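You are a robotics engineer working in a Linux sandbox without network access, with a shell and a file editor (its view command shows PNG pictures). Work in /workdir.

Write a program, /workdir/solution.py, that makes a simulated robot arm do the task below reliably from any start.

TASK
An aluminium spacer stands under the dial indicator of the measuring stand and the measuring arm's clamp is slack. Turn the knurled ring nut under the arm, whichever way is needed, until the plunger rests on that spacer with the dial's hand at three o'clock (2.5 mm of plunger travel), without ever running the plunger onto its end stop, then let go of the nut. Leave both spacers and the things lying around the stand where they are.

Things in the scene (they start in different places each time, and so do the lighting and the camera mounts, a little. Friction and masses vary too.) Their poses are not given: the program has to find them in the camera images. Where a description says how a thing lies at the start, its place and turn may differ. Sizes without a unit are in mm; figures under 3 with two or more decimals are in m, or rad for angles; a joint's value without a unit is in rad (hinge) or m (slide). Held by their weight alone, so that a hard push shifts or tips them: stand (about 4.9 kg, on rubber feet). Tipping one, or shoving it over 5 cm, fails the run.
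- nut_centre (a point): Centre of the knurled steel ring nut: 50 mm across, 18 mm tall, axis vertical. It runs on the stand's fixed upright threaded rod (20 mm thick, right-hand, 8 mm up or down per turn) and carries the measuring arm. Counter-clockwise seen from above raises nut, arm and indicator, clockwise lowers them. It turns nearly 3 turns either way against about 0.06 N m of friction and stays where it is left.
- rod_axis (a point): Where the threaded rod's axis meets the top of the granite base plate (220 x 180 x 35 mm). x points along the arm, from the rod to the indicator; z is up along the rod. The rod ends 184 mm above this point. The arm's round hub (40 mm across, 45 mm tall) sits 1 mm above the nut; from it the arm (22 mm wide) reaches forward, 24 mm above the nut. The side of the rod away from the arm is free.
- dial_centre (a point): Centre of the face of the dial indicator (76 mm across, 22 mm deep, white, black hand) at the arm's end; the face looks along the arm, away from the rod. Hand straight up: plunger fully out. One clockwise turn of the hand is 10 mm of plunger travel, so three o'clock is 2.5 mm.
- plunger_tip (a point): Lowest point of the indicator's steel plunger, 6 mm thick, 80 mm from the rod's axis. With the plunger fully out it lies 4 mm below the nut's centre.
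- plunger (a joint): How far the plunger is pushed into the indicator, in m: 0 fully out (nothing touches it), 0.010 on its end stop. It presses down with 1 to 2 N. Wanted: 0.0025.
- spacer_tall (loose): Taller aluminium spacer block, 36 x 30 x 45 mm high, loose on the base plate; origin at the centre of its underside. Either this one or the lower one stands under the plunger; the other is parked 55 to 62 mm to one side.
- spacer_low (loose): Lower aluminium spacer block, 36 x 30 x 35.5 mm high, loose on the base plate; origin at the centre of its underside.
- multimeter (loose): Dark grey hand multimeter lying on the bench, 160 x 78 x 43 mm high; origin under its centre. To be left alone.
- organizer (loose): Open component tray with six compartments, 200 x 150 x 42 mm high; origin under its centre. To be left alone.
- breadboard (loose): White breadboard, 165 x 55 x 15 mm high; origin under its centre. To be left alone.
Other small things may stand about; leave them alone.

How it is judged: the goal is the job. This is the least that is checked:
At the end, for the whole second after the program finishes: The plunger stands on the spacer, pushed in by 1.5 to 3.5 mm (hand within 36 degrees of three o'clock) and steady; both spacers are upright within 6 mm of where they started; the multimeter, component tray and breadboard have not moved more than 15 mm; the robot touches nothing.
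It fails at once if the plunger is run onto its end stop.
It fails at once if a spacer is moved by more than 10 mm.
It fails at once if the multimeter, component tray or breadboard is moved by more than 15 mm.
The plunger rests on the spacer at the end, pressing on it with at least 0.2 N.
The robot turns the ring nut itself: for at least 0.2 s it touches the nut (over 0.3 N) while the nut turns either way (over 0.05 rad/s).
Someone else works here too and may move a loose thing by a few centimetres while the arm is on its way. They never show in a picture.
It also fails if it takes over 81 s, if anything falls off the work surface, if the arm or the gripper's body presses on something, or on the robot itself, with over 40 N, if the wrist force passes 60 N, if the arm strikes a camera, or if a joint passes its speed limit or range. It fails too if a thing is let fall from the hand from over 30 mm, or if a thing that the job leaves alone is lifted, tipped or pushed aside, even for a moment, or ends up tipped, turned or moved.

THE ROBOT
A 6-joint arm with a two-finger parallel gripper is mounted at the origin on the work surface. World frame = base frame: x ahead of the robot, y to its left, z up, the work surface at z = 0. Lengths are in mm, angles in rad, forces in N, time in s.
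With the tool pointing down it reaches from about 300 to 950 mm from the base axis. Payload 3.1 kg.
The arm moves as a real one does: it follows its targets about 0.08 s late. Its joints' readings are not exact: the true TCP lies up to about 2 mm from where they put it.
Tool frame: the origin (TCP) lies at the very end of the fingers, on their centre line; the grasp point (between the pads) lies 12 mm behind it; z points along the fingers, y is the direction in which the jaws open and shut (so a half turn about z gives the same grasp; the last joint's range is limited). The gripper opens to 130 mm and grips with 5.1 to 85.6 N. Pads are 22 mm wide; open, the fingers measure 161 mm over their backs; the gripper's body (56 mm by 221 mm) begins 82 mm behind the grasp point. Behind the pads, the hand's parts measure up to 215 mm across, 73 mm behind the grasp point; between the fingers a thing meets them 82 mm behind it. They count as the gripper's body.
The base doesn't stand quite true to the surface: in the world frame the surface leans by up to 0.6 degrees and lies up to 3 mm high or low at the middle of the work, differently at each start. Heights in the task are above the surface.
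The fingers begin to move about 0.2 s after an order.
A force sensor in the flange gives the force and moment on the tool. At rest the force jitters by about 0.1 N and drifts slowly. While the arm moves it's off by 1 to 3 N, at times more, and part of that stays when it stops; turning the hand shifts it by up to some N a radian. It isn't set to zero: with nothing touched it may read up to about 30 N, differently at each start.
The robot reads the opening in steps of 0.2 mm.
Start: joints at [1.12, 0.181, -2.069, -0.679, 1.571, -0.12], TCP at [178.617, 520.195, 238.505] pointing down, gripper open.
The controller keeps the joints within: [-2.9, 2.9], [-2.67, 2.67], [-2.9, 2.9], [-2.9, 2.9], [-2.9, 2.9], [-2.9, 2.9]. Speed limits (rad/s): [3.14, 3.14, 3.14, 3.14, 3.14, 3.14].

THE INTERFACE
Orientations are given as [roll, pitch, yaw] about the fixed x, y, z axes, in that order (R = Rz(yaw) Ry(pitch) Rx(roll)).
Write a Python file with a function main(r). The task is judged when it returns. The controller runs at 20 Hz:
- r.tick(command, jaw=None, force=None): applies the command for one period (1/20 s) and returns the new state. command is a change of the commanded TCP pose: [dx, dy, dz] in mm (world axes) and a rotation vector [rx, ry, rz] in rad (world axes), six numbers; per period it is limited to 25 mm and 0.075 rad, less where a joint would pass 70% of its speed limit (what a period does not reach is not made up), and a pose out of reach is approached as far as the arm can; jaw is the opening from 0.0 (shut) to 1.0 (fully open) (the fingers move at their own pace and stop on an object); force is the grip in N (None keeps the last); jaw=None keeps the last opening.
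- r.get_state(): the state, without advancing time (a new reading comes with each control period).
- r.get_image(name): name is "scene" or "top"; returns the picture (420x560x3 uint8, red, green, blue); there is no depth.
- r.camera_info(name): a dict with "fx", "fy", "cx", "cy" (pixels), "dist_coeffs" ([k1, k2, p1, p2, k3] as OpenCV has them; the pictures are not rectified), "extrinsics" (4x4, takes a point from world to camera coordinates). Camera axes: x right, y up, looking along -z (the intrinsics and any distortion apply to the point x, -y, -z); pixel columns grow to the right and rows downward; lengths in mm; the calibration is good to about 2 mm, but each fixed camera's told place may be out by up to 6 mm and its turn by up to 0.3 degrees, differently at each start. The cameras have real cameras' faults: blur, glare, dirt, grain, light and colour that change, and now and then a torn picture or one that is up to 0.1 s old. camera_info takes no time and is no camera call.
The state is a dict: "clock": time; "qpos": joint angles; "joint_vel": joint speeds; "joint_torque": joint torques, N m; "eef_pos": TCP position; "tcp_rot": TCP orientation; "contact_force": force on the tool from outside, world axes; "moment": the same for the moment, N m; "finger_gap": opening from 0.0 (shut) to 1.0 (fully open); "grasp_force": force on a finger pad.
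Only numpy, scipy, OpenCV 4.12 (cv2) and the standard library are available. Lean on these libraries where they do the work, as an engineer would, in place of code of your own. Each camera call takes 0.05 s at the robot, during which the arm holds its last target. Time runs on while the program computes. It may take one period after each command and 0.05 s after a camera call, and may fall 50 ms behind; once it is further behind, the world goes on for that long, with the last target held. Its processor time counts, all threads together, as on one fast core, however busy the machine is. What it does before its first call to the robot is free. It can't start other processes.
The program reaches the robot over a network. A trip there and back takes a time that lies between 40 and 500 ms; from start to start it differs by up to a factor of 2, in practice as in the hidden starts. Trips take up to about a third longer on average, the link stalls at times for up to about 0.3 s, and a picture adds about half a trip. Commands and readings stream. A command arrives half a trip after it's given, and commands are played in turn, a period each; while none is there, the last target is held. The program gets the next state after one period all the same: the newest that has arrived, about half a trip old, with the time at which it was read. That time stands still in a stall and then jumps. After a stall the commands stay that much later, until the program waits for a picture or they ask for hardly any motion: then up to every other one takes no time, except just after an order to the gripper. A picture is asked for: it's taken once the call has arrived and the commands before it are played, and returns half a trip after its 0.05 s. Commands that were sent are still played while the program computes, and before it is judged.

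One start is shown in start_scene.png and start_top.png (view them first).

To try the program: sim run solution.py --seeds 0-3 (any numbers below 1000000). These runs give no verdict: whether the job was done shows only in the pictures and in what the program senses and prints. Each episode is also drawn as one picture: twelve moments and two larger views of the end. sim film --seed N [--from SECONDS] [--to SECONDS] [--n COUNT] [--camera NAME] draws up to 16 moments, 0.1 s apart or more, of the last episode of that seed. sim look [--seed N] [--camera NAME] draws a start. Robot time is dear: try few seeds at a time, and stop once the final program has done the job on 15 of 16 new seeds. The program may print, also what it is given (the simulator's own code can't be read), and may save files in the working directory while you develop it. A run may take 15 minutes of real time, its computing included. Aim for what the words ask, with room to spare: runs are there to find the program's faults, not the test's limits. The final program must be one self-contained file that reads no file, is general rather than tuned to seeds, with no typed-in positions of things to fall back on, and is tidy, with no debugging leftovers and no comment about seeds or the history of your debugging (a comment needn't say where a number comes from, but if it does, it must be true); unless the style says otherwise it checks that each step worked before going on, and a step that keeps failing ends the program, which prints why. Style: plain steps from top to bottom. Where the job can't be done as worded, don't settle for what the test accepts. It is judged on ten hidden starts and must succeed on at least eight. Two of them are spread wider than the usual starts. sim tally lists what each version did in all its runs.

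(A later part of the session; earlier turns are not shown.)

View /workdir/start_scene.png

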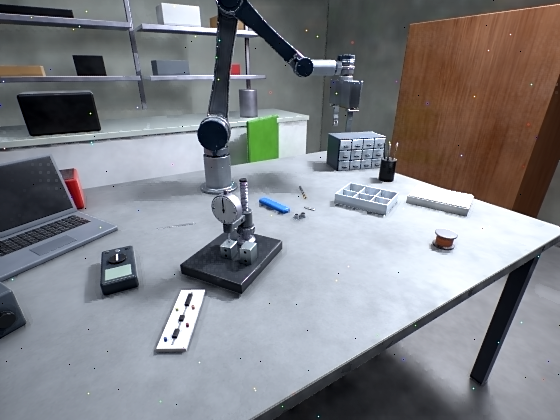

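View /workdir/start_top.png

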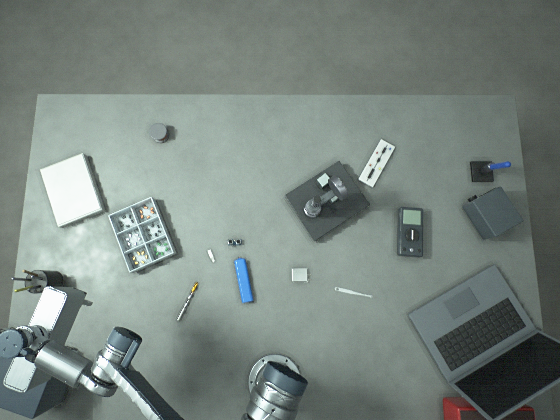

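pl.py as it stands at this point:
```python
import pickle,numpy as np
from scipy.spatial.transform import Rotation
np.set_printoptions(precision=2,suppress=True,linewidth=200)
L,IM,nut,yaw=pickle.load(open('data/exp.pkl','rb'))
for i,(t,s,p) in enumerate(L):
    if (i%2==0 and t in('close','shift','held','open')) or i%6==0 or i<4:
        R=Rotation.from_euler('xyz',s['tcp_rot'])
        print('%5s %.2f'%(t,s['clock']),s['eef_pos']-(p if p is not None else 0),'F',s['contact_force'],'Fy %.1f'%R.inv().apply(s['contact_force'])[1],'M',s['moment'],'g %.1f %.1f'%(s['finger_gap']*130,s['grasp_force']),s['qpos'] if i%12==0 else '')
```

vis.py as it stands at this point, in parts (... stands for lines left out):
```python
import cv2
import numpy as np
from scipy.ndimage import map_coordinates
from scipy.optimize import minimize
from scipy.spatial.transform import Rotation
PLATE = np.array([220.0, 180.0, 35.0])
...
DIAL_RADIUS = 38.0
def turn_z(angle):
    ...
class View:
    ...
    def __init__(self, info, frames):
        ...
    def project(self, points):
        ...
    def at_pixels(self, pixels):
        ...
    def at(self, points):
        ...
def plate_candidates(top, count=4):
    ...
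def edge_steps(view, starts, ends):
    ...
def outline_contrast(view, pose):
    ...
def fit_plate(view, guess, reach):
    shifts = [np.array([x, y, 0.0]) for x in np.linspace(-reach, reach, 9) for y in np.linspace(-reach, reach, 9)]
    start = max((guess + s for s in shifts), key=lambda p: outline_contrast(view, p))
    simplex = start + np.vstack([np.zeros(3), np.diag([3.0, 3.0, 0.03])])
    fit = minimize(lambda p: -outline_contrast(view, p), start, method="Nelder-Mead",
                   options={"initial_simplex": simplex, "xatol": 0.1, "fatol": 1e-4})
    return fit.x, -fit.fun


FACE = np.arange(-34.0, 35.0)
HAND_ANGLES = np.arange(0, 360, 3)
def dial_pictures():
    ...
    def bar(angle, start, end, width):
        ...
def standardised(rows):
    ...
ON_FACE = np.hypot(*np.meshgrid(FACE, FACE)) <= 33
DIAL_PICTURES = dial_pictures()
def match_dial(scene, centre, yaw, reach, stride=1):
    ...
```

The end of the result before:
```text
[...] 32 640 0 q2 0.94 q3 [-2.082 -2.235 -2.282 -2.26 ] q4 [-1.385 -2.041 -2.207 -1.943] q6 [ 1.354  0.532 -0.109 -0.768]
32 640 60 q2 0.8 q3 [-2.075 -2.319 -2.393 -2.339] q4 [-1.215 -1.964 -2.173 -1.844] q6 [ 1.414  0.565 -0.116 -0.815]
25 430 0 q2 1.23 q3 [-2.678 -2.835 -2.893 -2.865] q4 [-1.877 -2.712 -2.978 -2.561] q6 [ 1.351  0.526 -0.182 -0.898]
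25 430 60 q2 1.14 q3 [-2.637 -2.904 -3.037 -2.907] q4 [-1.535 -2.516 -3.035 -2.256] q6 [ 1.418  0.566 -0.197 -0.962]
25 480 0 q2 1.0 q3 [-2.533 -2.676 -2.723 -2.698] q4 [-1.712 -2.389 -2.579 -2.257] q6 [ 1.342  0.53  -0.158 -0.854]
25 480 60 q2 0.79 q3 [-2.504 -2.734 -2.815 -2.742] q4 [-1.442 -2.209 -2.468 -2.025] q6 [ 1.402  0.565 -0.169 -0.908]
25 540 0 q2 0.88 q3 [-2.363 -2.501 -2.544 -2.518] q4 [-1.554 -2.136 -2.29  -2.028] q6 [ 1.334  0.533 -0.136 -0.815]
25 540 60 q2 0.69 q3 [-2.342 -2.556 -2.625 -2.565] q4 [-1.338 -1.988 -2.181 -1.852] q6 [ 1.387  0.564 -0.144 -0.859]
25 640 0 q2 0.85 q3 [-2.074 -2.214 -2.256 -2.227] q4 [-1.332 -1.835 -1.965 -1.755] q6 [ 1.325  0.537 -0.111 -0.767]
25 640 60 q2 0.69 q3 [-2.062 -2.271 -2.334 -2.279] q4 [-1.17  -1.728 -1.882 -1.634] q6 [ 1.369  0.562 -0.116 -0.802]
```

```bash
cd /workdir; cat > solution.py <<'E'
"""Set a dial indicator to three o'clock by turning the ring nut of its stand.

The stand is found by its base plate and its dial. The hand leans in from the free side of the
rod, feels for the nut's axis and turns the nut in short strokes, reading the dial after each.
Lengths are in mm. The stand's frame has x along the measuring arm and z up.
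"""
from dataclasses import dataclass

import cv2
import numpy as np
from numpy.lib.stride_tricks import sliding_window_view
from scipy.ndimage import map_coordinates
from scipy.optimize import minimize
from scipy.spatial.transform import Rotation

# The stand, from the point of the bench under the middle of its plate.
PLATE_HALF = np.array([110.0, 90.0])
PLATE_TOP, PLATE_BOTTOM = 35.0, 9.0
ROD_X = -60.0
DIAL_CENTRE = np.array([31.0, 0.0, 170.0])   # its height changes with the nut's
DIAL_ABOVE_NUT = 92.0
NUT_ACROSS = 49.5                            # as the gripper reads it
LEAD = 8.0 / (2 * np.pi)                     # rise of the nut per rad
LOWEST_TOUCH = PLATE_TOP + 35.5 + 4.0        # the nut's height when the plunger meets the lower spacer

# The dial.
TRAVEL_PER_DEGREE = 10.0 / 360
WANTED_TRAVEL = 2.5
CLOSE_ENOUGH = 0.15
ZERO_BAND = 10                               # a hand within these degrees of twelve: plunger out
LEAST_LIKENESS = 0.6

# The hand.
PERIOD = 0.05
FULL_OPENING = 130.0
PAD_BEHIND_TCP = 12.0
TILT = np.radians(28)                        # more would fold the wrist onto its limit at a near stand
SWING = np.radians(35)                       # either side of straight behind the rod
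HOVER = 190.0                                # above the nut, clear of rod and dial
GRIP_FORCE = 12.0
# The pads are kept this far behind the rod's axis, so that the gripper's body clears the rod.
BACK_PASSING, BACK_FEELING, BACK_TURNING = 25.0, 11.0, 5.0
OPEN_FEELING, OPEN_TURNING = 94.0, 68.0
FREE_FORCE_LIMIT, HOLDING_FORCE_LIMIT = 15.0, 28.0
LAST_STROKE_AT = 69.0                        # s


class StepFailed(Exception):
    """A step did not work and the job cannot go on."""


def turn_z(angle):
    return Rotation.from_euler("z", angle).as_matrix()


def on_stand(plate, points):
    """World place of points of the stand whose plate is at (x, y, yaw)."""
    return np.asarray(points) @ turn_z(plate[2]).T + [plate[0], plate[1], 0.0]


# ---------------------------------------------------------------- seeing

class View:
    """A camera's picture, as log brightness, that can be sampled at points of the world."""

    def __init__(self, r, name, frames=3):
        grey = np.median([r.get_image(name).mean(axis=2) for _ in range(frames)], axis=0).astype(np.float32)
        level = np.median(grey)
        ring = np.array([[1, 1, 1], [1, 0, 1], [1, 1, 1]], np.uint8)
        stuck = np.abs(grey - np.clip(grey, cv2.erode(grey, ring), cv2.dilate(grey, ring))) > 0.3 * level
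        self.image = np.log(np.where(stuck, cv2.medianBlur(grey, 3), grey) + 0.1 * level + 1.0)

        info = r.camera_info(name)
        self.pose = np.diag([1.0, -1.0, -1.0]) @ np.asarray(info["extrinsics"], float)[:3]
        self.position = -self.pose[:, :3].T @ self.pose[:, 3]
        self.matrix = np.array([[info["fx"], 0, info["cx"]], [0, info["fy"], info["cy"]], [0, 0, 1.0]])
        self.distortion = np.asarray(info["dist_coeffs"], float)

    def project(self, points):
        local = points.reshape(-1, 3) @ self.pose[:, :3].T + self.pose[:, 3]
        pixels = cv2.projectPoints(local, np.zeros(3), np.zeros(3), self.matrix, self.distortion)[0]
        return pixels.reshape(points.shape[:-1] + (2,))

    def at_pixels(self, pixels):
        return map_coordinates(self.image, [pixels[..., 1], pixels[..., 0]], order=1, mode="nearest")

    def at(self, points):
        return self.at_pixels(self.project(points))


def dark_rectangles(top, count=6):
    """Rough (x, y, yaw) of the plate-sized dark rectangles ahead of the robot, best first."""
    cell, size = 5.0, 240
    axis = (np.arange(size) - (size - 1) / 2) * cell
    middle = np.array([size * cell / 2, 0.0])
    x, y = np.meshgrid(axis + middle[0], axis + middle[1])
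    plan = top.at(np.dstack([x, y, np.full_like(x, PLATE_TOP)]))
    half_x, half_y = np.rint(PLATE_HALF / cell).astype(int)

    found = []
    for degrees in range(-90, 90, 4):
        warp = cv2.getRotationMatrix2D(((size - 1) / 2,) * 2, degrees, 1.0)
        turned = cv2.warpAffine(plan, warp, (size, size), borderMode=cv2.BORDER_REPLICATE)
        sides = []
        for dim, half, side in ((1, half_x, (1, 2 * half_y - 1)), (0, half_y, (2 * half_x - 1, 1))):
            step = cv2.blur(np.clip(np.roll(turned, -2, dim) - np.roll(turned, 2, dim), -0.3, 0.3), side)
            sides += [np.roll(step, -half, dim), -np.roll(step, half, dim)]
        _, score, _, (col, row) = cv2.minMaxLoc(np.mean(sides, axis=0) + np.min(sides, axis=0))
        yaw = np.radians(degrees)
        found.append((score, np.r_[middle + turn_z(yaw)[:2, :2] @ [axis[col], axis[row]], yaw]))

    distinct = []
    for _, pose in sorted(found, key=lambda item: -item[0]):
        if all(np.linalg.norm(pose[:2] - other[:2]) > 60 for other in distinct):
            distinct.append(pose)
    return distinct[:count]


def edge_steps(view, polygon):
    """The outward step in brightness (-1 to 1) across each side of a polygon, and the sides' lengths."""
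    sides = np.roll(polygon, -1, axis=0) - polygon
    lengths = np.linalg.norm(sides, axis=1)
    across = 0.9 * (sides[:, ::-1] * [1, -1] / lengths[:, None])[:, None]
    points = polygon[:, None] + np.linspace(0.04, 0.96, 30)[:, None] * sides[:, None]
    steps = view.at_pixels(points + across) - view.at_pixels(points - across)
    return np.tanh(steps / 0.35).mean(axis=1), lengths


def fit_plate(view, guess, reach):
    """The (x, y, yaw) near guess that lays the plate's edges on the picture's, and their contrast."""
    box = np.array([[*(PLATE_HALF * corner), z] for z in (PLATE_TOP, PLATE_BOTTOM)
                    for corner in ((-1, -1), (1, -1), (1, 1), (-1, 1))])

    def misfit(plate):
        corners = view.project(on_stand(plate, box))
        hull = cv2.convexHull(corners.astype(np.float32), returnPoints=False).ravel()
        outline, outline_lengths = edge_steps(view, corners[hull])
        face, face_lengths = edge_steps(view, corners[:4])
        return -np.average(np.r_[outline, np.abs(face)], weights=np.r_[outline_lengths, face_lengths])

    shifts = np.linspace(-reach, reach, 9)
    start = min((guess + [x, y, 0.0] for x in shifts for y in shifts), key=misfit)
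    simplex = start + np.vstack([np.zeros(3), np.diag([3.0, 3.0, 0.03])])
    fit = minimize(misfit, start, method="Nelder-Mead",
                   options={"initial_simplex": simplex, "xatol": 0.1, "fatol": 1e-4})
    return fit.x, -fit.fun


FACE_HALF = 34
FACE_RIGHT, FACE_UP = np.meshgrid(np.arange(-FACE_HALF, FACE_HALF + 1), np.arange(FACE_HALF, -FACE_HALF - 1, -1))
ON_FACE = np.hypot(FACE_RIGHT, FACE_UP) < FACE_HALF
HAND_ANGLES = np.arange(0, 360, 2)           # degrees clockwise from twelve


def standardised(rows):
    rows = rows - rows.mean(axis=-1, keepdims=True)
    return rows / (np.linalg.norm(rows, axis=-1, keepdims=True) + 1e-6)


def draw_face(hand):
    """The dial's face, at 1 mm a pixel, with its hand at the given angle."""
    def bar(degrees, start, end, width):
        sin, cos = np.sin(np.radians(degrees)), np.cos(np.radians(degrees))
        along, beside = FACE_RIGHT * sin + FACE_UP * cos, FACE_RIGHT * cos - FACE_UP * sin
        return np.clip(np.min([width / 2 - np.abs(beside), along - start, end - along], axis=0) + 0.5, 0, 1)

    marks = [0.7 * bar(degrees, 26, 34, 2.5) for degrees in (0, 90, 180, 270)]
    ink = np.max(marks + [np.hypot(FACE_RIGHT, FACE_UP) < 4, bar(hand, -6, 31, 3)], axis=0)
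    return cv2.GaussianBlur(-ink.astype(np.float32), (0, 0), 1.5)


FACES = standardised(np.array([draw_face(hand)[ON_FACE] for hand in HAND_ANGLES]))


def match_dial(scene, centre, yaw, reach):
    """The best match for the face within reach of centre: likeness, centre, the hand's angle."""
    axis = np.arange(-FACE_HALF - reach, FACE_HALF + reach + 1.0)
    right, up = np.meshgrid(axis, -axis)
    plane = centre + np.dstack([np.zeros_like(up), right, up]) @ turn_z(yaw).T
    windows = sliding_window_view(scene.at(plane), ON_FACE.shape)[:, :, ON_FACE]
    likeness = np.tensordot(standardised(windows), FACES, axes=(2, 1))
    row, col, hand = np.unravel_index(likeness.argmax(), likeness.shape)
    return likeness.max(), plane[row + FACE_HALF, col + FACE_HALF], HAND_ANGLES[hand]


@dataclass
class Stand:
    yaw: float
    nut: np.ndarray      # the nut's centre, where the robot must go
    dial: np.ndarray     # the dial's centre, where the scene camera sees it


def find_stand(r):
    """The stand is the dark rectangle that has a dial above it."""
    for frames in (3, 5, 7):
        top, scene = View(r, "top", frames), View(r, "scene", frames)
        best_score, best = 0.0, None
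        for rough in dark_rectangles(top):
            sight = scene.position[:2] - rough[:2]
            sight /= np.linalg.norm(sight)
            if sight @ [np.cos(rough[2]), np.sin(rough[2])] < 0:
                rough[2] -= np.copysign(np.pi, rough[2])
            from_top, top_contrast = fit_plate(top, rough, 8)
            from_scene, scene_contrast = fit_plate(scene, from_top, 22)
            if min(top_contrast, scene_contrast) < 0.2:
                continue
            yaw = (from_top[2] + from_scene[2]) / 2
            likeness, dial, _ = match_dial(scene, on_stand(from_scene, DIAL_CENTRE), yaw, 18)
            score = likeness + 0.25 * (top_contrast + scene_contrast)
            if likeness > LEAST_LIKENESS and score > best_score:
                # The scene camera is as good as the top one across its line of sight, but not along it.
                apart = from_scene[:2] - from_top[:2]
                middle = from_top[:2] + 0.5 * apart - 0.35 * (apart @ sight) * sight
                nut = on_stand([*middle, yaw], [ROD_X, 0.0, dial[2] - DIAL_ABOVE_NUT])
                best_score, best = score, Stand(yaw, nut, dial)
        if best is not None:
            return best
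    raise StepFailed("found no base plate with a dial above it")


def stand_is_unmoved(r, stand):
    likeness, dial, _ = match_dial(View(r, "scene"), stand.dial, stand.yaw, 10)
    return likeness > LEAST_LIKENESS and np.linalg.norm(dial - stand.dial) < 4


def read_travel(r, stand):
    """The plunger's travel as the dial shows it."""
    for frames in (3, 5, 7):
        likeness, dial, hand = match_dial(View(r, "scene", frames), stand.dial, stand.yaw, 6)
        if likeness > LEAST_LIKENESS:
            stand.dial = dial
            return hand * TRAVEL_PER_DEGREE if ZERO_BAND < hand < 360 - ZERO_BAND else 0.0
    raise StepFailed("cannot read the dial")


# ---------------------------------------------------------------- moving

class Arm:
    """Smooth, force-guarded moves. A pose is (TCP position, Rotation)."""

    def __init__(self, r):
        self.r = r
        self.state = r.get_state()
        self.target = self.pose()

    def pose(self):
        return np.array(self.state["eef_pos"]), Rotation.from_euler("xyz", self.state["tcp_rot"])

    def force(self):
        return np.array(self.state["contact_force"])

    def opening(self):
        return self.state["finger_gap"] * FULL_OPENING

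    def wait_for(self, done, what, **order):
        for _ in range(round(4.0 / PERIOD)):
            self.state = self.r.tick([0.0] * 6, **order)
            if done():
                return
            order = {}
        raise StepFailed(what)

    def settle(self):
        """Wait until hand and fingers have stood still for a moment, by the robot's own clock."""
        def place():
            position, rotation = self.pose()
            return np.r_[position, rotation.apply([0, 100, 0]), self.opening()]

        anchor, since = place(), self.state["clock"]

        def still():
            nonlocal anchor, since
            if np.abs(place() - anchor).max() > 0.4:
                anchor, since = place(), self.state["clock"]
            return self.state["clock"] - since > 0.18

        self.wait_for(still, "the arm does not come to rest")

    def follow(self, path, seconds, force_limit):
        """Run through the poses path(0) to path(1), starting and stopping gently."""
        before = self.force()
        for phase in np.linspace(0, np.pi, round(seconds / PERIOD) + 1)[1:]:
            position, rotation = path((1 - np.cos(phase)) / 2)
            command = np.r_[position - self.target[0], (rotation * self.target[1].inv()).as_rotvec()]
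            self.target = position, rotation
            self.state = self.r.tick(command.tolist())
            if np.linalg.norm(self.force() - before) > force_limit:
                raise StepFailed("the hand met more resistance than it should")
        self.settle()

    def move(self, pose, seconds, force_limit=FREE_FORCE_LIMIT):
        position, rotation = self.target
        shift, turn = pose[0] - position, (pose[1] * rotation.inv()).as_rotvec()
        self.follow(lambda u: (position + u * shift, Rotation.from_rotvec(u * turn) * rotation),
                    seconds, force_limit)

    def travel(self, pose, seconds):
        """A long move through free space, after which the commanded pose is known anew."""
        self.move(pose, seconds)
        for _ in range(3):
            self.target = self.pose()
            missed_turn = (pose[1] * self.target[1].inv()).magnitude()
            if np.linalg.norm(pose[0] - self.target[0]) < 8 and missed_turn < 0.04:
                return
            self.move(pose, 1.2)
        raise StepFailed("the arm cannot reach its place at the stand")

    def open(self, opening):
        self.wait_for(lambda: abs(self.opening() - opening) < 2, "the fingers do not open",
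                      jaw=opening / FULL_OPENING)

    def close(self):
        narrowest = NUT_ACROSS - 12
        self.wait_for(lambda: self.state["grasp_force"] > 2 or self.opening() < narrowest + 1,
                      "the fingers do not close", jaw=narrowest / FULL_OPENING, force=GRIP_FORCE)
        self.settle()


class HandAtNut:
    """The leaning hand at the nut. Its swing is its turn about the rod, 0 being straight behind it."""

    def __init__(self, arm, stand):
        self.arm, self.stand = arm, stand
        self.swing = -SWING
        self.back = BACK_PASSING
        self.seen_axis = stand.nut[:2].copy()
        self.touches = []

    def pose(self, swing, rise=0.0):
        heading = self.stand.yaw + swing
        rotation = Rotation.from_euler("xyz", [np.pi, -TILT, heading])
        pads = self.stand.nut + turn_z(heading) @ [-self.back, 0.0, rise]
        return pads + rotation.apply([0.0, 0.0, PAD_BEHIND_TCP]), rotation

    def set_back(self, back, seconds=0.7):
        self.back = back
        self.arm.move(self.pose(self.swing), seconds)

    def swing_to(self, swing, holding=False):
        """Swing about the rod; when holding the nut, rise or sink with it."""
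        start, angle = self.swing, swing - self.swing
        rise = angle * LEAD if holding else 0.0

        def path(u):
            self.swing = start + u * angle
            return self.pose(self.swing, u * rise)

        if holding:
            self.arm.follow(path, 0.6 + 1.3 * abs(angle), HOLDING_FORCE_LIMIT)
        else:
            self.arm.follow(path, 0.5 + 0.9 * abs(angle), FREE_FORCE_LIMIT)
        self.stand.nut[2] += rise

    def grip(self, opening):
        """Grip the nut and learn from where the fingers stop where its axis is."""
        for _ in range(4):
            unloaded = self.arm.force()
            self.arm.close()
            spare = self.arm.opening() - NUT_ACROSS
            if spare < -6:
                raise StepFailed("the fingers did not find the nut")
            position, rotation = self.arm.pose()
            across = rotation.apply([0.0, 1.0, 0.0])
            # With room to spare only one finger is on the nut, and it pulls the hand towards the axis.
            offset = np.sign((self.arm.force() - unloaded) @ across) * max(spare, 0.0) / 2
            touch = across[:2], (position[:2] - self.seen_axis) @ across[:2] + offset
            self.fit_axis(self.touches + [touch])
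            if spare < 1:
                self.touches.append(touch)
                return
            self.arm.open(opening)
            self.set_back(self.back)
        raise StepFailed("cannot get both fingers onto the nut")

    def fit_axis(self, touches):
        """Each touch fixes the axis along the jaws; what they leave open stays as the cameras saw it."""
        directions, distances = zip(*touches)
        correction = np.linalg.lstsq(np.array(directions), np.array(distances), rcond=0.15)[0]
        self.stand.nut[:2] = self.seen_axis + correction


# ---------------------------------------------------------------- the job

def hover_behind_rod(r, arm):
    """Find the stand and bring the hand above the free side of its rod."""
    home = arm.target
    for _ in range(2):
        hand = HandAtNut(arm, find_stand(r))
        arm.travel(hand.pose(hand.swing, HOVER), 3.6)
        if stand_is_unmoved(r, hand.stand):
            return hand
        arm.travel(home, 3.6)
    raise StepFailed("the stand does not stay where it was seen")


def feel_for_axis(arm, hand):
    """Grip the nut from two directions, without turning it."""
    hand.set_back(BACK_FEELING, 1.0)
    hand.grip(OPEN_FEELING)
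    arm.open(OPEN_FEELING)
    hand.swing_to(SWING)
    hand.grip(OPEN_FEELING)
    arm.open(OPEN_FEELING)
    hand.set_back(BACK_TURNING)
    arm.open(OPEN_TURNING)


def turn_until_set(r, arm, hand):
    """Stroke, let go, read the dial. A stroke is far too short to reach the end stop from below 2.5 mm."""
    stand = hand.stand
    travel = read_travel(r, stand)
    print(f"the dial shows {travel:.2f} mm")
    bad_strokes = 0
    while abs(travel - WANTED_TRAVEL) > CLOSE_ENOUGH:
        if arm.state["clock"] > LAST_STROKE_AT:
            raise StepFailed(f"out of time with the dial at {travel:.2f} mm")
        if travel == 0 and stand.nut[2] < LOWEST_TOUCH - 7:
            raise StepFailed("the plunger should have met the spacer, but the dial's hand has not moved")

        angle = np.clip((travel - WANTED_TRAVEL) / LEAD, -2 * SWING, 2 * SWING)
        start = np.clip(hand.swing, -SWING - min(angle, 0), SWING - max(angle, 0))
        if abs(start - hand.swing) > 0.01:
            hand.swing_to(start)
        hand.grip(OPEN_TURNING)
        hand.swing_to(hand.swing + angle, holding=True)
        arm.open(OPEN_TURNING)

        before, travel = travel, read_travel(r, stand)
        print(f"turned {np.degrees(angle):+.0f} degrees, the dial shows {travel:.2f} mm")
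        if before > 0 and abs(travel - (before - angle * LEAD)) > 0.8:
            bad_strokes += 1
            if bad_strokes == 3:
                raise StepFailed("the dial does not follow the turns of the nut")


def withdraw(arm, hand):
    arm.open(OPEN_TURNING + 12)
    hand.set_back(BACK_PASSING - 5)
    arm.move(hand.pose(hand.swing, HOVER), 1.8)


def main(r):
    cv2.setNumThreads(1)
    arm = Arm(r)
    try:
        hand = hover_behind_rod(r, arm)
        arm.open(OPEN_FEELING)
        arm.travel(hand.pose(hand.swing), 2.4)
        try:
            feel_for_axis(arm, hand)
            turn_until_set(r, arm, hand)
        finally:
            withdraw(arm, hand)
        travel = read_travel(r, hand.stand)
        if abs(travel - WANTED_TRAVEL) > 3 * CLOSE_ENOUGH:
            raise StepFailed(f"the dial shows {travel:.2f} mm after letting go")
        print(f"done: the dial shows {travel:.2f} mm")
    except StepFailed as reason:
        print(f"stopped: {reason}")
E
cat > dev_tail.py <<'E'

import pickle,time
_main=main
class Rec:
    def __init__(s,r): s.r=r;s.log=[];s.im=[]
    def tick(s,c,**k):
        st=s.r.tick(c,**k);s.log.append((dict(st),c,k));return st
    def get_state(s): return s.r.get_state()
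    def camera_info(s,n): return s.r.camera_info(n)
    def get_image(s,n):
        i=s.r.get_image(n);s.im.append((n,s.r.get_state()['clock'],i));return i
_md=match_dial;MD=[]
def match_dial(*a):
    m=_md(*a);MD.append((a[1:],m));return m
_fa=HandAtNut.fit_axis;FA=[]
def fa(self,t):
    _fa(self,t);FA.append(((self.stand.nut[:2]-self.seen_axis)@turn_z(self.stand.yaw)[:2,:2],self.arm.opening(),self.stand.nut.copy(),self.stand.yaw))
HandAtNut.fit_axis=fa
def main(r):
    R=Rec(r);np.set_printoptions(precision=1,suppress=True)
    try:_main(R)
    finally:
        R.get_image('top')
        Q=np.array([s['qpos'] for s,_,_ in R.log])
        if FA:print('nut',FA[0][2],'yaw %.0f'%np.degrees(FA[0][3]),'corr/gap',[(*a.round(1).tolist(),round(g,1)) for a,g,_,_ in FA])
        print('like',[round(float(m[0]),2) for _,m in MD],'z',[int(m[1][2]) for _,m in MD])
        if len(Q):print('qmin',Q.min(0).round(2).tolist())
        fn='data/run_%d.pkl'%time.time_ns();print(fn)
        pickle.dump(dict(log=R.log,im=R.im,MD=MD,FA=FA,info={n:r.camera_info(n) for n in('scene','top')}),open(fn,'wb'))
E
cat > t3.py <<'E'
import pickle,glob,time,numpy as np
import solution as S
np.set_printoptions(precision=1,suppress=True)
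class F:
    def __init__(s,d):s.d=d;s.i=0
    def camera_info(s,n):return s.d['info'][n]
    def get_image(s,n):s.i+=1;return s.d[n][s.i%5]
for f in sorted(glob.glob('data/cap*')):
    r=F(pickle.load(open(f,'rb')));t=time.process_time();st=S.find_stand(r);tr=S.read_travel(r,st)
    print(st.nut,round(np.degrees(st.yaw)),'%.2f'%tr,'nut z by spacer %.1f'%(84-tr) if tr else '',round(time.process_time()-t,2))
E
OMP_NUM_THREADS=1 python3 t3.py; cat solution.py dev_tail.py > dev.py; sim run dev.py --seeds 3,5
```

```text
[496.9 117.6  76. ] 8 0.00  3.0
[617.5  65.5  79. ] -22 0.00  1.14
[590.5 -98.8  80. ] -36 0.00  1.5
[592.9  71.7  78. ] -24 0.00  1.0
[633.2 -32.3  79. ] -33 0.00  0.8
[509.6  92.1  79. ] -32 5.56 nut z by spacer 78.4 1.13
[566.9  11.9  79. ] -56 0.00  1.07
[518.   38.2  75. ] -30 7.61 nut z by spacer 76.4 1.06
[ 572.6 -108.3   79. ] -41 5.44 nut z by spacer 78.6 1.82
[608.6  47.7  76. ] 3 7.72 nut z by spacer 76.3 2.36
[502.2 -71.5  77. ] -30 6.39 nut z by spacer 77.6 1.15
[582.7  54.1  77. ] -22 0.00  1.52
[620.3 198.2  80. ] -42 0.00  1.52
[588.8 -12.7  78. ] -18 0.00  0.98
seed 3: ran (44.08 s, 0.69 s of it while the program computed)
  peaks (forces smoothed over 0.04 s; joint_speed as a share of its limit): {'wrist_N': 16.07, 'joint_speed': 0.43}
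  printed:
    the dial shows 0.00 mm
    turned -70 degrees, the dial shows 0.00 mm
    turned -70 degrees, the dial shows 0.00 mm
    turned -70 degrees, the dial shows 1.67 mm
    turned -38 degrees, the dial shows 2.44 mm
    done: the dial shows 2.44 mm
    nut [594.5  72.7  78. ] yaw -24 corr/gap [(1.0, 1.5, 49.5), (-2.2, 3.7, 49.5), (-2.2, 3.7, 49.5), (-2.2, 3.7, 49.5), (-2.2, 3.7, 49.5), (-2.1, 3.8, 49.5)]
    like [0.3, 0.85, 0.86, 0.85, 0.87, 0.85, 0.85, 0.83, 0.82] z [187, 170, 170, 171, 169, 168, 166, 165, 165]
    qmin [-0.03, 0.05, -2.42, -2.22, 1.1, -0.19]
    data/run_1799218526629679548.pkl
seed 5: ran (34.73 s, 0.74 s of it while the program computed)
  peaks (forces smoothed over 0.04 s; joint_speed as a share of its limit): {'wrist_N': 9.93, 'joint_speed': 0.45}
  printed:
    the dial shows 5.56 mm
    turned +70 degrees, the dial shows 4.00 mm
    turned +68 degrees, the dial shows 2.56 mm
    done: the dial shows 2.61 mm
    nut [510.5  92.7  80. ] yaw -32 corr/gap [(0.4, 0.6, 49.5), (-0.4, 1.2, 49.3), (-0.4, 1.2, 49.5), (-0.4, 1.3, 49.5)]
    like [0.85, 0.27, 0.85, 0.85, 0.87, 0.82, 0.83] z [172, 180, 171, 172, 173, 174, 175]
    qmin [0.05, 0.01, -2.69, -2.57, 1.08, -0.12]
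    data/run_1799218511356535972.pkl
seed 3 drawn, picture: /workdir/pics/film_17_3.png
seed 5 drawn, picture: /workdir/pics/film_17_5.png
2 run
```

View /workdir/pics/film_17_3.png

```bash
cd /workdir; cat > pl.py <<'E'
import pickle,numpy as np,sys,cv2
from scipy.spatial.transform import Rotation
import solution as S
def load(f): return pickle.load(open(f,'rb'))
def plot(d,W=1500,H=220):
    L=d['log'];t=np.array([s['clock'] for s,_,_ in L]);F=np.array([s['contact_force'] for s,_,_ in L]);F-=F[np.searchsorted(t,8)]
    R=Rotation.from_euler('xyz',[s['tcp_rot'] for s,_,_ in L]);y=R.apply([0,1,0]);x=np.cross([0,0,1],y)
    im=np.full((H,W,3),255,np.uint8)
    for v in(-20,-10,0,10,20):cv2.line(im,(0,H//2-v*5),(W,H//2-v*5),(200,200,200))
    for k in range(0,70,5):cv2.putText(im,str(k),(k*25,H-3),0,.4,(0,0,0))
    for v,c in(((F*x).sum(1),(0,0,255)),((F*y).sum(1),(0,160,0)),(F[:,2],(255,0,0)),([(s['finger_gap']*130-110)/3 for s,_,_ in L],(0,0,0)),([np.abs(c[5])*400 for _,c,_ in L],(200,200,0))):
        cv2.polylines(im,[np.c_[t*25,H/2-5*np.array(v)].astype(np.int32)],False,c)
    return im
def crops(d):
    sc=[i for n,_,i in d['im'] if n=='scene'];tp=[i for n,_,i in d['im'] if n=='top']
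    class F:
        def camera_info(s,n):return d['info'][n]
        def get_image(s,n):return sc[0]
    u,v=S.View(F(),'scene',1).project(d['MD'][-1][1][1]).astype(int);o=[]
    for k in(0,len(sc)-6,len(sc)-3):
        im=np.median(sc[k:k+3],0)[v-25:v+63,u-44:u+44,::-1];im=(np.clip(im/np.percentile(im,99),0,1)**.7*255).astype(np.uint8)
        o.append(cv2.resize(im,(220,220),interpolation=cv2.INTER_CUBIC))
    return np.hstack(o)
if __name__=='__main__':
    cv2.imwrite('z.png',np.vstack([np.hstack([plot(d,1350),crops(d)]) for d in map(load,sys.argv[1:])]))
E
python3 pl.py data/run_*; sim film --seed 3 --from 9 --to 24 --n 4 --camera scene
```

View /workdir/z.png

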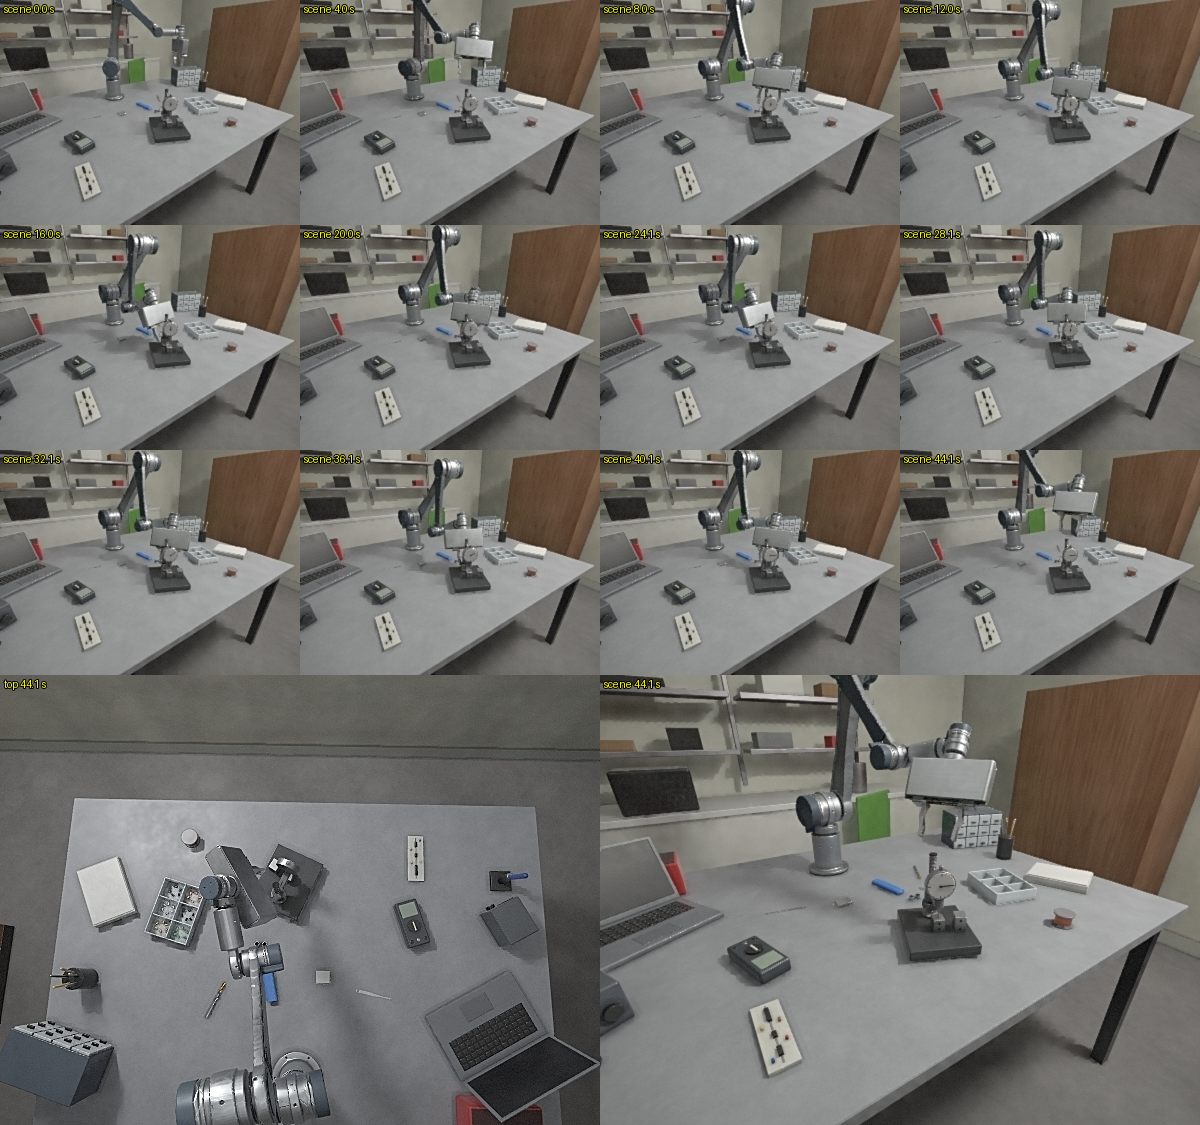

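```text
picture: /workdir/pics/part_0_3.png
```

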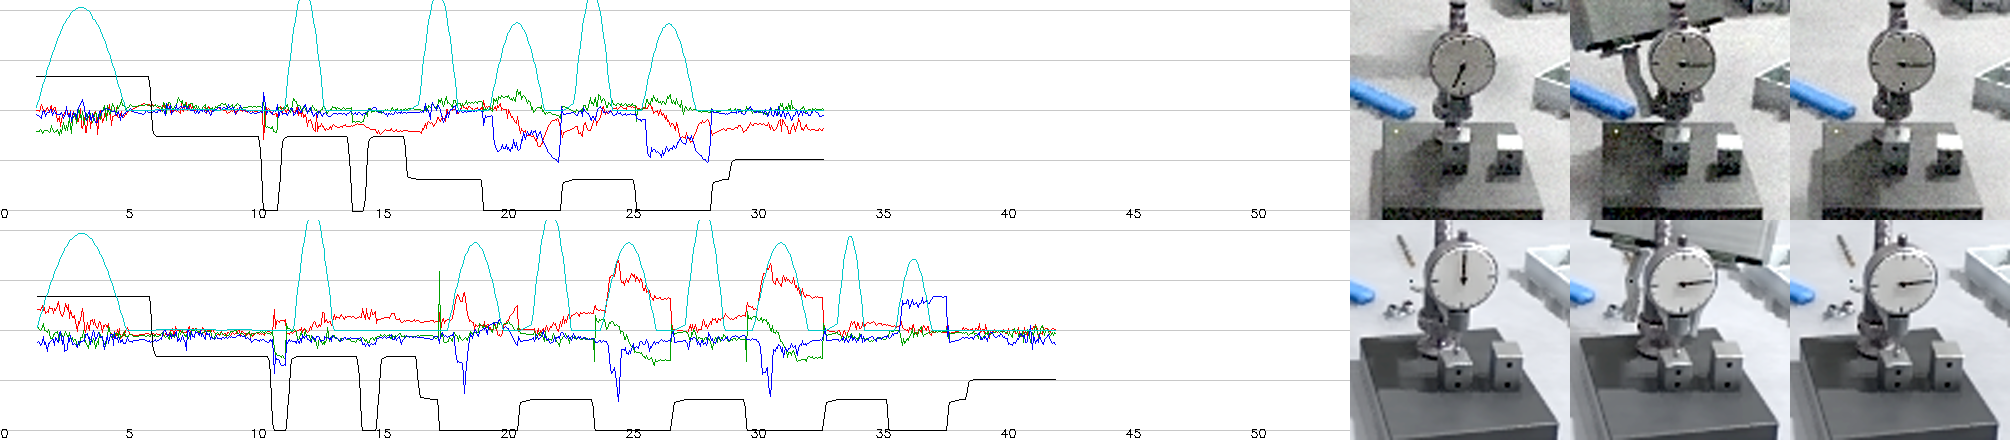

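```bash
cd /workdir; mkdir -p old; mv data/run_* old/; sed -i "s/'z',\[int(m\[1\]\[2\]) for _,m in MD\])/'z',[int(m[1][2]) for _,m in MD],'side',[round(float((m[1]-MD[-1][1][1])@turn_z(a[1])[:,1])) for a,m in MD])/" dev_tail.py; cat solution.py dev_tail.py > dev.py; sim run dev.py --seeds 0,1,2,9,12 | grep -v drawn; python3 pl.py data/run_*
```

View /workdir/z.png

```text
seed 0: ran (5.0 s, 0.55 s of it while the program computed)
  peaks (forces smoothed over 0.04 s; joint_speed as a share of its limit): {'wrist_N': 6.12, 'joint_speed': 0.22}
  printed:
    stopped: the hand met more resistance than it should
    like [0.4, 0.87] z [183, 172] side [509, 0]
    qmin [0.27, -0.05, -2.42, -1.03, 1.22, -0.12]
    data/run_1799218587143891383.pkl
seed 1: ran (44.67 s, 0.61 s of it while the program computed)
  peaks (forces smoothed over 0.04 s; joint_speed as a share of its limit): {'wrist_N': 21.33, 'joint_speed': 0.45}
  printed:
    the dial shows 0.00 mm
    turned -70 degrees, the dial shows 0.00 mm
    turned -70 degrees, the dial shows 0.00 mm
    turned -70 degrees, the dial shows 1.39 mm
    turned -50 degrees, the dial shows 2.39 mm
    done: the dial shows 2.39 mm
    nut [495.7 115.2  76. ] yaw 8 corr/gap [(-1.6, -2.2, 47.9), (1.9, -4.7, 48.6), (2.1, -4.8, 49.5), (2.1, -4.8, 49.5), (2.1, -4.9, 49.5), (2.2, -4.8, 49.5)]
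    like [0.79, 0.33, 0.77, 0.84, 0.83, 0.81, 0.8, 0.71, 0.71] z [168, 179, 169, 170, 168, 166, 165, 163, 163] side [0, -24, 0, 1, 0, 0, 0, -1, 0]
    qmin [-0.08, -0.0, -2.68, -2.6, 1.23, -0.77]
    data/run_1799218671849770911.pkl
seed 2: ran (49.31 s, 0.49 s of it while the program computed)
  peaks (forces smoothed over 0.04 s; joint_speed as a share of its limit): {'wrist_N': 17.42, 'joint_speed': 0.43}
  printed:
    the dial shows 0.00 mm
    turned -70 degrees, the dial shows 0.00 mm
    turned -70 degrees, the dial shows 0.00 mm
    turned -70 degrees, the dial shows 0.56 mm
    turned -70 degrees, the dial shows 2.17 mm
    turned -15 degrees, the dial shows 2.44 mm
    done: the dial shows 2.44 mm
    nut [616.4  64.8  79. ] yaw -22 corr/gap [(-0.8, -1.1, 49.5), (-2.4, -0.0, 49.5), (-2.4, -0.0, 49.5), (-2.4, -0.0, 49.5), (-2.4, -0.0, 49.5), (-2.4, -0.0, 49.5), (-2.6, -0.1, 49.5)]
    like [0.89, 0.34, 0.89, 0.91, 0.89, 0.86, 0.88, 0.86, 0.87, 0.88] z [171, 188, 171, 171, 169, 168, 166, 165, 164, 164] side [1, 413, 1, 1, 1, 1, 1, 0, 0, 0]
    qmin [-0.06, 0.06, -2.36, -2.15, 1.11, -0.25]
    data/run_1799218681820952468.pkl
seed 9: ran (33.72 s, 0.61 s of it while the program computed)
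  peaks (forces smoothed over 0.04 s; joint_speed as a share of its limit): {'wrist_N': 14.29, 'joint_speed': 0.44}
  printed:
    the dial shows 5.44 mm
    turned +70 degrees, the dial shows 3.94 mm
    turned +65 degrees, the dial shows 2.50 mm
    done: the dial shows 2.50 mm
    nut [ 571.2 -107.7   79. ] yaw -41 corr/gap [(-0.8, -1.1, 49.5), (-0.9, -1.0, 49.3), (-1.0, -1.0, 49.5), (-1.0, -1.1, 49.5)]
    like [0.9, 0.31, 0.9, 0.9, 0.89, 0.87, 0.86] z [171, 152, 171, 171, 173, 174, 174] side [0, 504, 0, 0, 0, 0, 0]
    qmin [-0.36, -0.07, -2.51, -2.29, 1.1, -0.23]
    data/run_1799218648617846862.pkl
seed 12: ran (48.43 s, 0.79 s of it while the program computed)
  peaks (forces smoothed over 0.04 s; joint_speed as a share of its limit): {'wrist_N': 14.0, 'joint_speed': 0.45}
  printed:
    the dial shows 0.00 mm
    turned -70 degrees, the dial shows 0.00 mm
    turned -70 degrees, the dial shows 0.00 mm
    turned -70 degrees, the dial shows 0.61 mm
    turned -70 degrees, the dial shows 2.17 mm
    turned -15 degrees, the dial shows 2.50 mm
    done: the dial shows 2.50 mm
    nut [619.4 198.1  80. ] yaw -42 corr/gap [(-0.5, -0.7, 49.3), (-0.3, -0.8, 49.3), (-0.3, -0.8, 49.5), (-0.3, -0.8, 49.5), (-0.3, -0.8, 49.5), (-0.3, -0.8, 49.5), (-0.3, -0.7, 49.5)]
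    like [0.85, 0.85, 0.84, 0.82, 0.81, 0.79, 0.8, 0.82, 0.84] z [171, 171, 171, 169, 168, 166, 164, 164, 164] side [0, 0, 0, 0, 0, 1, 0, 0, 0]
    qmin [0.28, 0.14, -2.25, -1.98, 1.08, -0.12]
    data/run_1799218698462766315.pkl
5 run
Traceback (most recent call last):
  File "/workdir/pl.py", line 25, in <module>
    cv2.imwrite('z.png',np.vstack([np.hstack([plot(d,1350),crops(d)]) for d in map(load,sys.argv[1:])]))
                                              ~~~~^^^^^^^^
  File "/workdir/pl.py", line 6, in plot
    L=d['log'];t=np.array([s['clock'] for s,_,_ in L]);F=np.array([s['contact_force'] for s,_,_ in L]);F-=F[np.searchsorted(t,8)]
                                                                                                          ~^^^^^^^^^^^^^^^^^^^^^^
IndexError: index 47 is out of bounds for axis 0 with size 47
```

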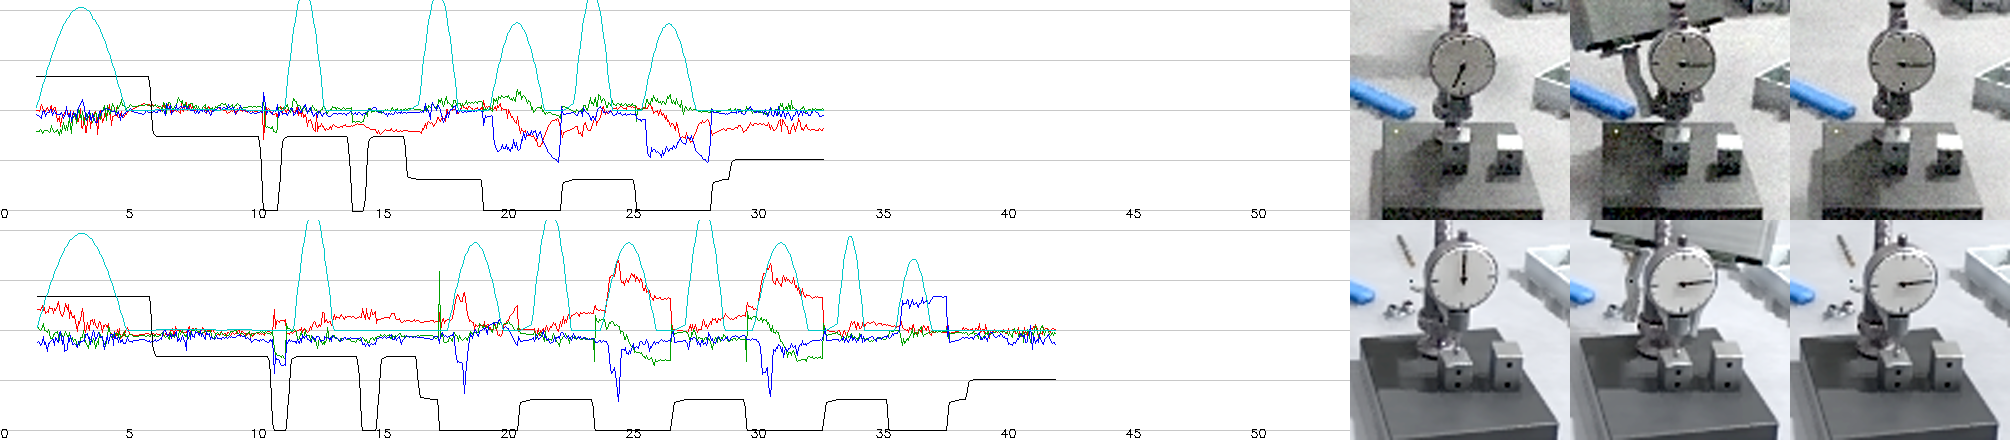

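```bash
cd /workdir; cat > fo.py <<'E'
import pickle,glob,numpy as np
from scipy.spatial.transform import Rotation
np.set_printoptions(precision=1,suppress=True,linewidth=200)
for f in sorted(glob.glob('old/run*')+glob.glob('data/run*')):
    L=pickle.load(open(f,'rb'))['log']
    L=[l for l in L if l[0]['finger_gap']>.5]
    F=np.array([s['contact_force'] for s,_,_ in L]);R=Rotation.from_euler('xyz',[s['tcp_rot'] for s,_,_ in L]);T=R.inv().apply(F)
    print(f,F[0],'world dev %.1f tool dev %.1f'%(np.linalg.norm(F-F[0],axis=1).max(),np.linalg.norm(T-T[0],axis=1).max()))
    if len(L)<60:
        for i in range(0,len(L),4):print('   ',F[i],T[i])
        print(F[-1],T[-1])
E
python3 fo.py; python3 pl.py $(ls data/run_* | tail -4)
```

View /workdir/z.png

```text
data/run_1799218587143891383.pkl [ 3.2  5.  -8.7] world dev 16.7 tool dev 6.0
    [ 3.2  5.  -8.7] [5.8 1.5 8.7]
    [ 2.8  5.8 -9.2] [6.4 0.7 9.2]
    [ 3.2  6.5 -8.8] [7.2 0.4 8.8]
    [ 4.7  4.7 -9.2] [6.2 1.8 9.3]
    [ 4.7  5.3 -8.8] [6.7 0.6 9.1]
    [ 6.6  5.4 -7.5] [8.  0.7 8. ]
    [ 6.9  3.8 -9.3] [ 6.9  0.3 10. ]
    [ 8.5  2.3 -8. ] [7.6 0.8 9.2]
    [10.2 -1.3 -6.3] [8.1 3.1 8.4]
    [10.9 -1.4 -5.4] [9.2 1.2 8. ]
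    [11.7 -3.1 -6.1] [9.7 0.2 9.4]
    [10.3 -5.  -5.5] [8.9 0.1 9. ]
[11.4 -9.4 -6.7] [11.   2.2 11.7]
data/run_1799218648617846862.pkl [-3.  -1.7 -3.7] world dev 8.9 tool dev 14.3
data/run_1799218671849770911.pkl [ 0.4 -4.8 -1.9] world dev 13.1 tool dev 9.9
data/run_1799218681820952468.pkl [-0.4 -1.8 -7.7] world dev 6.4 tool dev 8.5
data/run_1799218698462766315.pkl [ 2.3  7.1 -2. ] world dev 5.3 tool dev 18.2
old/run_1799218511356535972.pkl [ 0.9 -6.3 -1.3] world dev 6.2 tool dev 16.3
old/run_1799218526629679548.pkl [ 2.7 -0.1  0.4] world dev 5.6 tool dev 6.0
```

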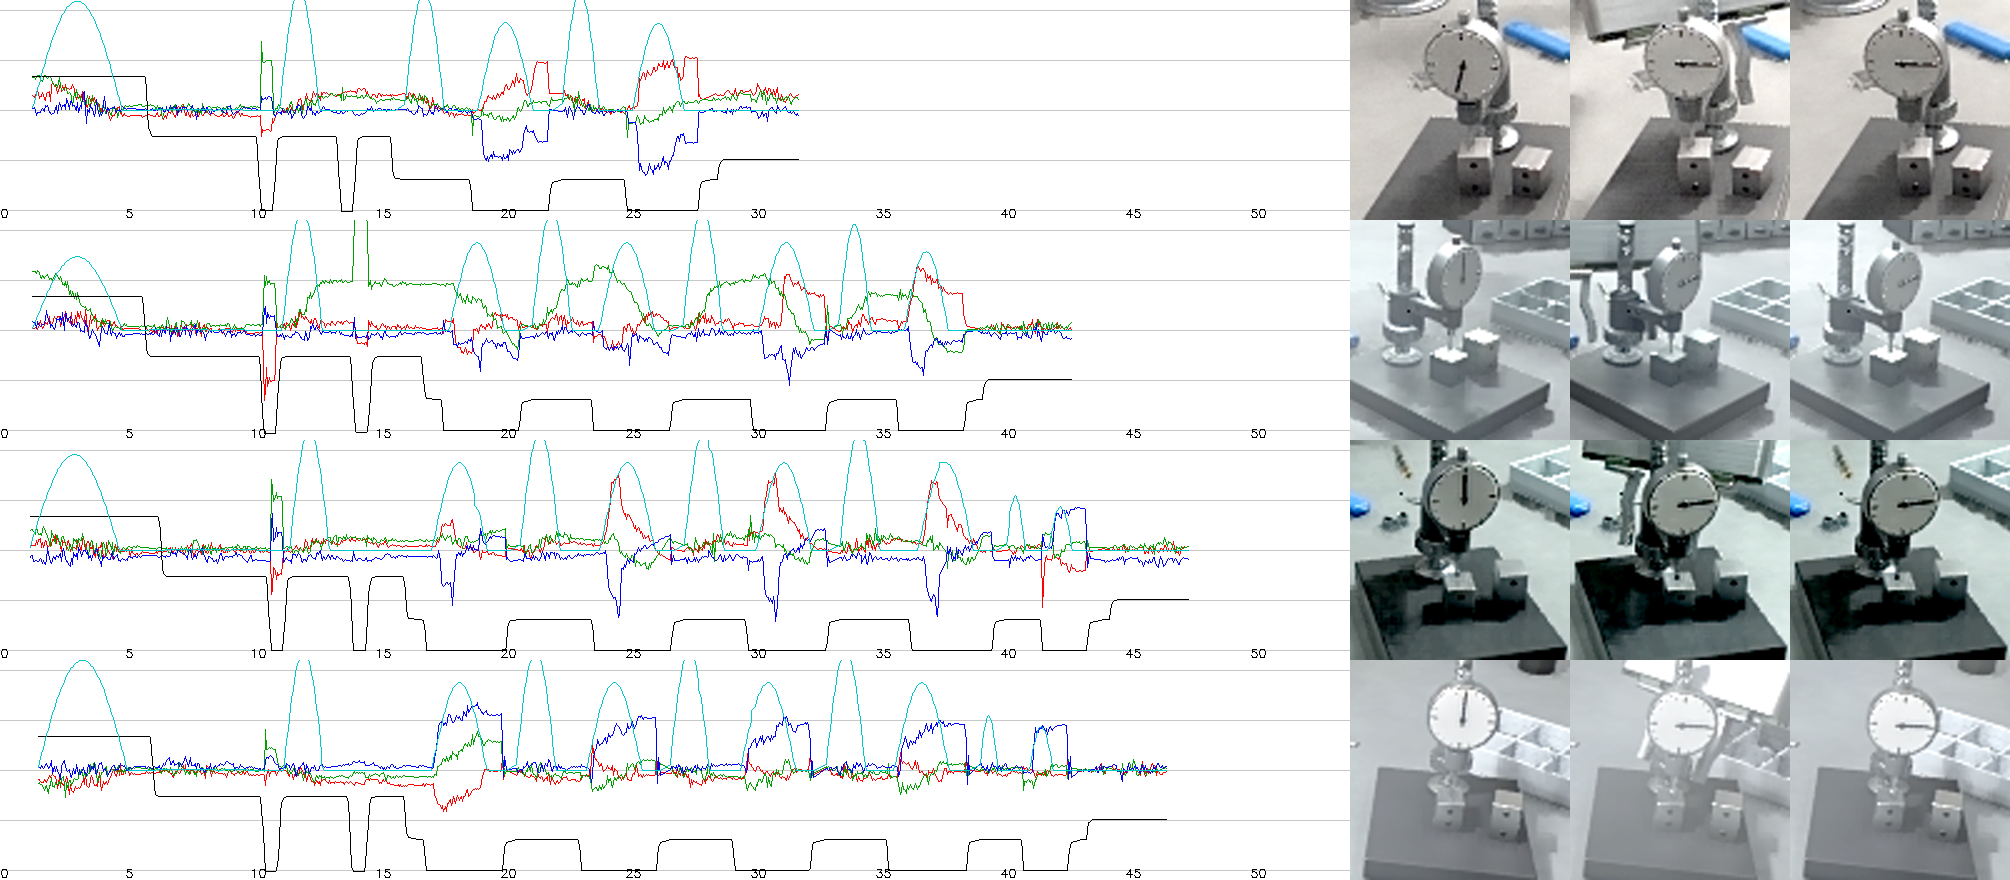

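```bash
cd /workdir; mv old/* data/; cat > t4.py <<'E'
import pickle,glob,numpy as np,cv2
import solution as S
from numpy.lib.stride_tricks import sliding_window_view
np.set_printoptions(precision=1,suppress=True,linewidth=200)
tiles=[]
for f in sorted(glob.glob('data/run*')):
    d=pickle.load(open(f,'rb'));L=d['log']
    if len(L)<100:continue
    C=np.array([178.617,520.195,238.505])+np.cumsum([c[:3] for _,c,_ in L],0);P=np.array([s['eef_pos'] for s,_,_ in L])
    mv=np.array([np.any(c) for _,c,_ in L]);st=np.flatnonzero(mv[1:]&~mv[:-1])
    print(f,'err before moves',(P-C)[st[:2]].tolist().__repr__()[:0],(P-C)[st[0]],(P-C)[st[1]],'|',np.linalg.norm((P-C)[st[2:]],axis=1))
    sc=[i for n,_,i in d['im'] if n=='scene']
    class F:
        k=len(sc)-4
        def camera_info(s,n):return d['info'][n]
        def get_image(s,n):s.k+=1;return sc[s.k]
    v=S.View(F(),'scene');(c,yaw,reach),m=d['MD'][-1]
    axis=np.arange(-40,41.);right,up=np.meshgrid(axis,-axis);p=v.at(c+np.dstack([0*up,right,up])@S.turn_z(yaw).T)
    tiles.append(cv2.resize(cv2.normalize(p,None,0,255,cv2.NORM_MINMAX).astype(np.uint8),None,fx=3,fy=3))
    W=sliding_window_view(p,S.ON_FACE.shape)[:,:,S.ON_FACE];o=[]
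    for w in(W,np.minimum(W,np.median(W,axis=2,keepdims=True)),np.minimum(W,np.percentile(W,75,axis=2,keepdims=True).astype('f'))):
        l=np.tensordot(S.standardised(w),S.FACES,axes=(2,1)).max((0,1));a=S.HAND_ANGLES[l.argmax()]
        o.append('%d %.2f/%.2f'%(a,l.max(),l[abs((S.HAND_ANGLES-a+180)%360-180)>25].max()))
    print('    ',o)
cv2.imwrite('z.png',np.hstack(tiles))
E
python3 t4.py
```

View /workdir/z.png

```text
data/run_1799218511356535972.pkl err before moves  [-0.2  1.3  0.1] [0.1 0.  0.1] | [0.3 0.7 0.  0.2 2.8 0.1 1.7 0.1]
     ['94 0.83/0.57', '94 0.85/0.58', '94 0.85/0.58']
data/run_1799218526629679548.pkl err before moves  [ 0. -0.  0.] [ 0.3 -1.3  0.1] | [1.3 1.9 1.3 2.8 1.2 2.8 1.2 2.8 0.9 0.1 0. ]
     ['88 0.82/0.55', '88 0.84/0.55', '88 0.84/0.56']
data/run_1799218648617846862.pkl err before moves  [-0. -0. -0.] [ 0.1 -0.   0.1] | [1.  0.2 0.  0.6 1.4 1.1 0.2 0. ]
     ['90 0.86/0.55', '90 0.87/0.56', '90 0.87/0.56']
data/run_1799218671849770911.pkl err before moves  [ 0. -0.  0.] [-0.  -0.   0.1] | [1.2 1.2 0.4 0.9 0.7 1.1 0.1 2.8 0.3 0.5 0.6]
     ['86 0.71/0.45', '86 0.77/0.47', '86 0.76/0.47']
data/run_1799218681820952468.pkl err before moves  [ 0.1 -0.  -0. ] [0.1 0.  0.1] | [0.2 0.4 0.  0.6 0.  0.8 0.1 1.5 0.1 0.9 0.4 0.1 0.2]
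     ['88 0.88/0.49', '90 0.89/0.48', '90 0.89/0.49']
data/run_1799218698462766315.pkl err before moves  [ 0.1 -0.2 -0. ] [0.1 0.  0.1] | [0.6 0.1 0.  1.8 0.1 2.5 0.  2.3 0.  2.4 0.2 0.2 0.3]
     ['90 0.84/0.47', '90 0.85/0.46', '90 0.84/0.47']
```

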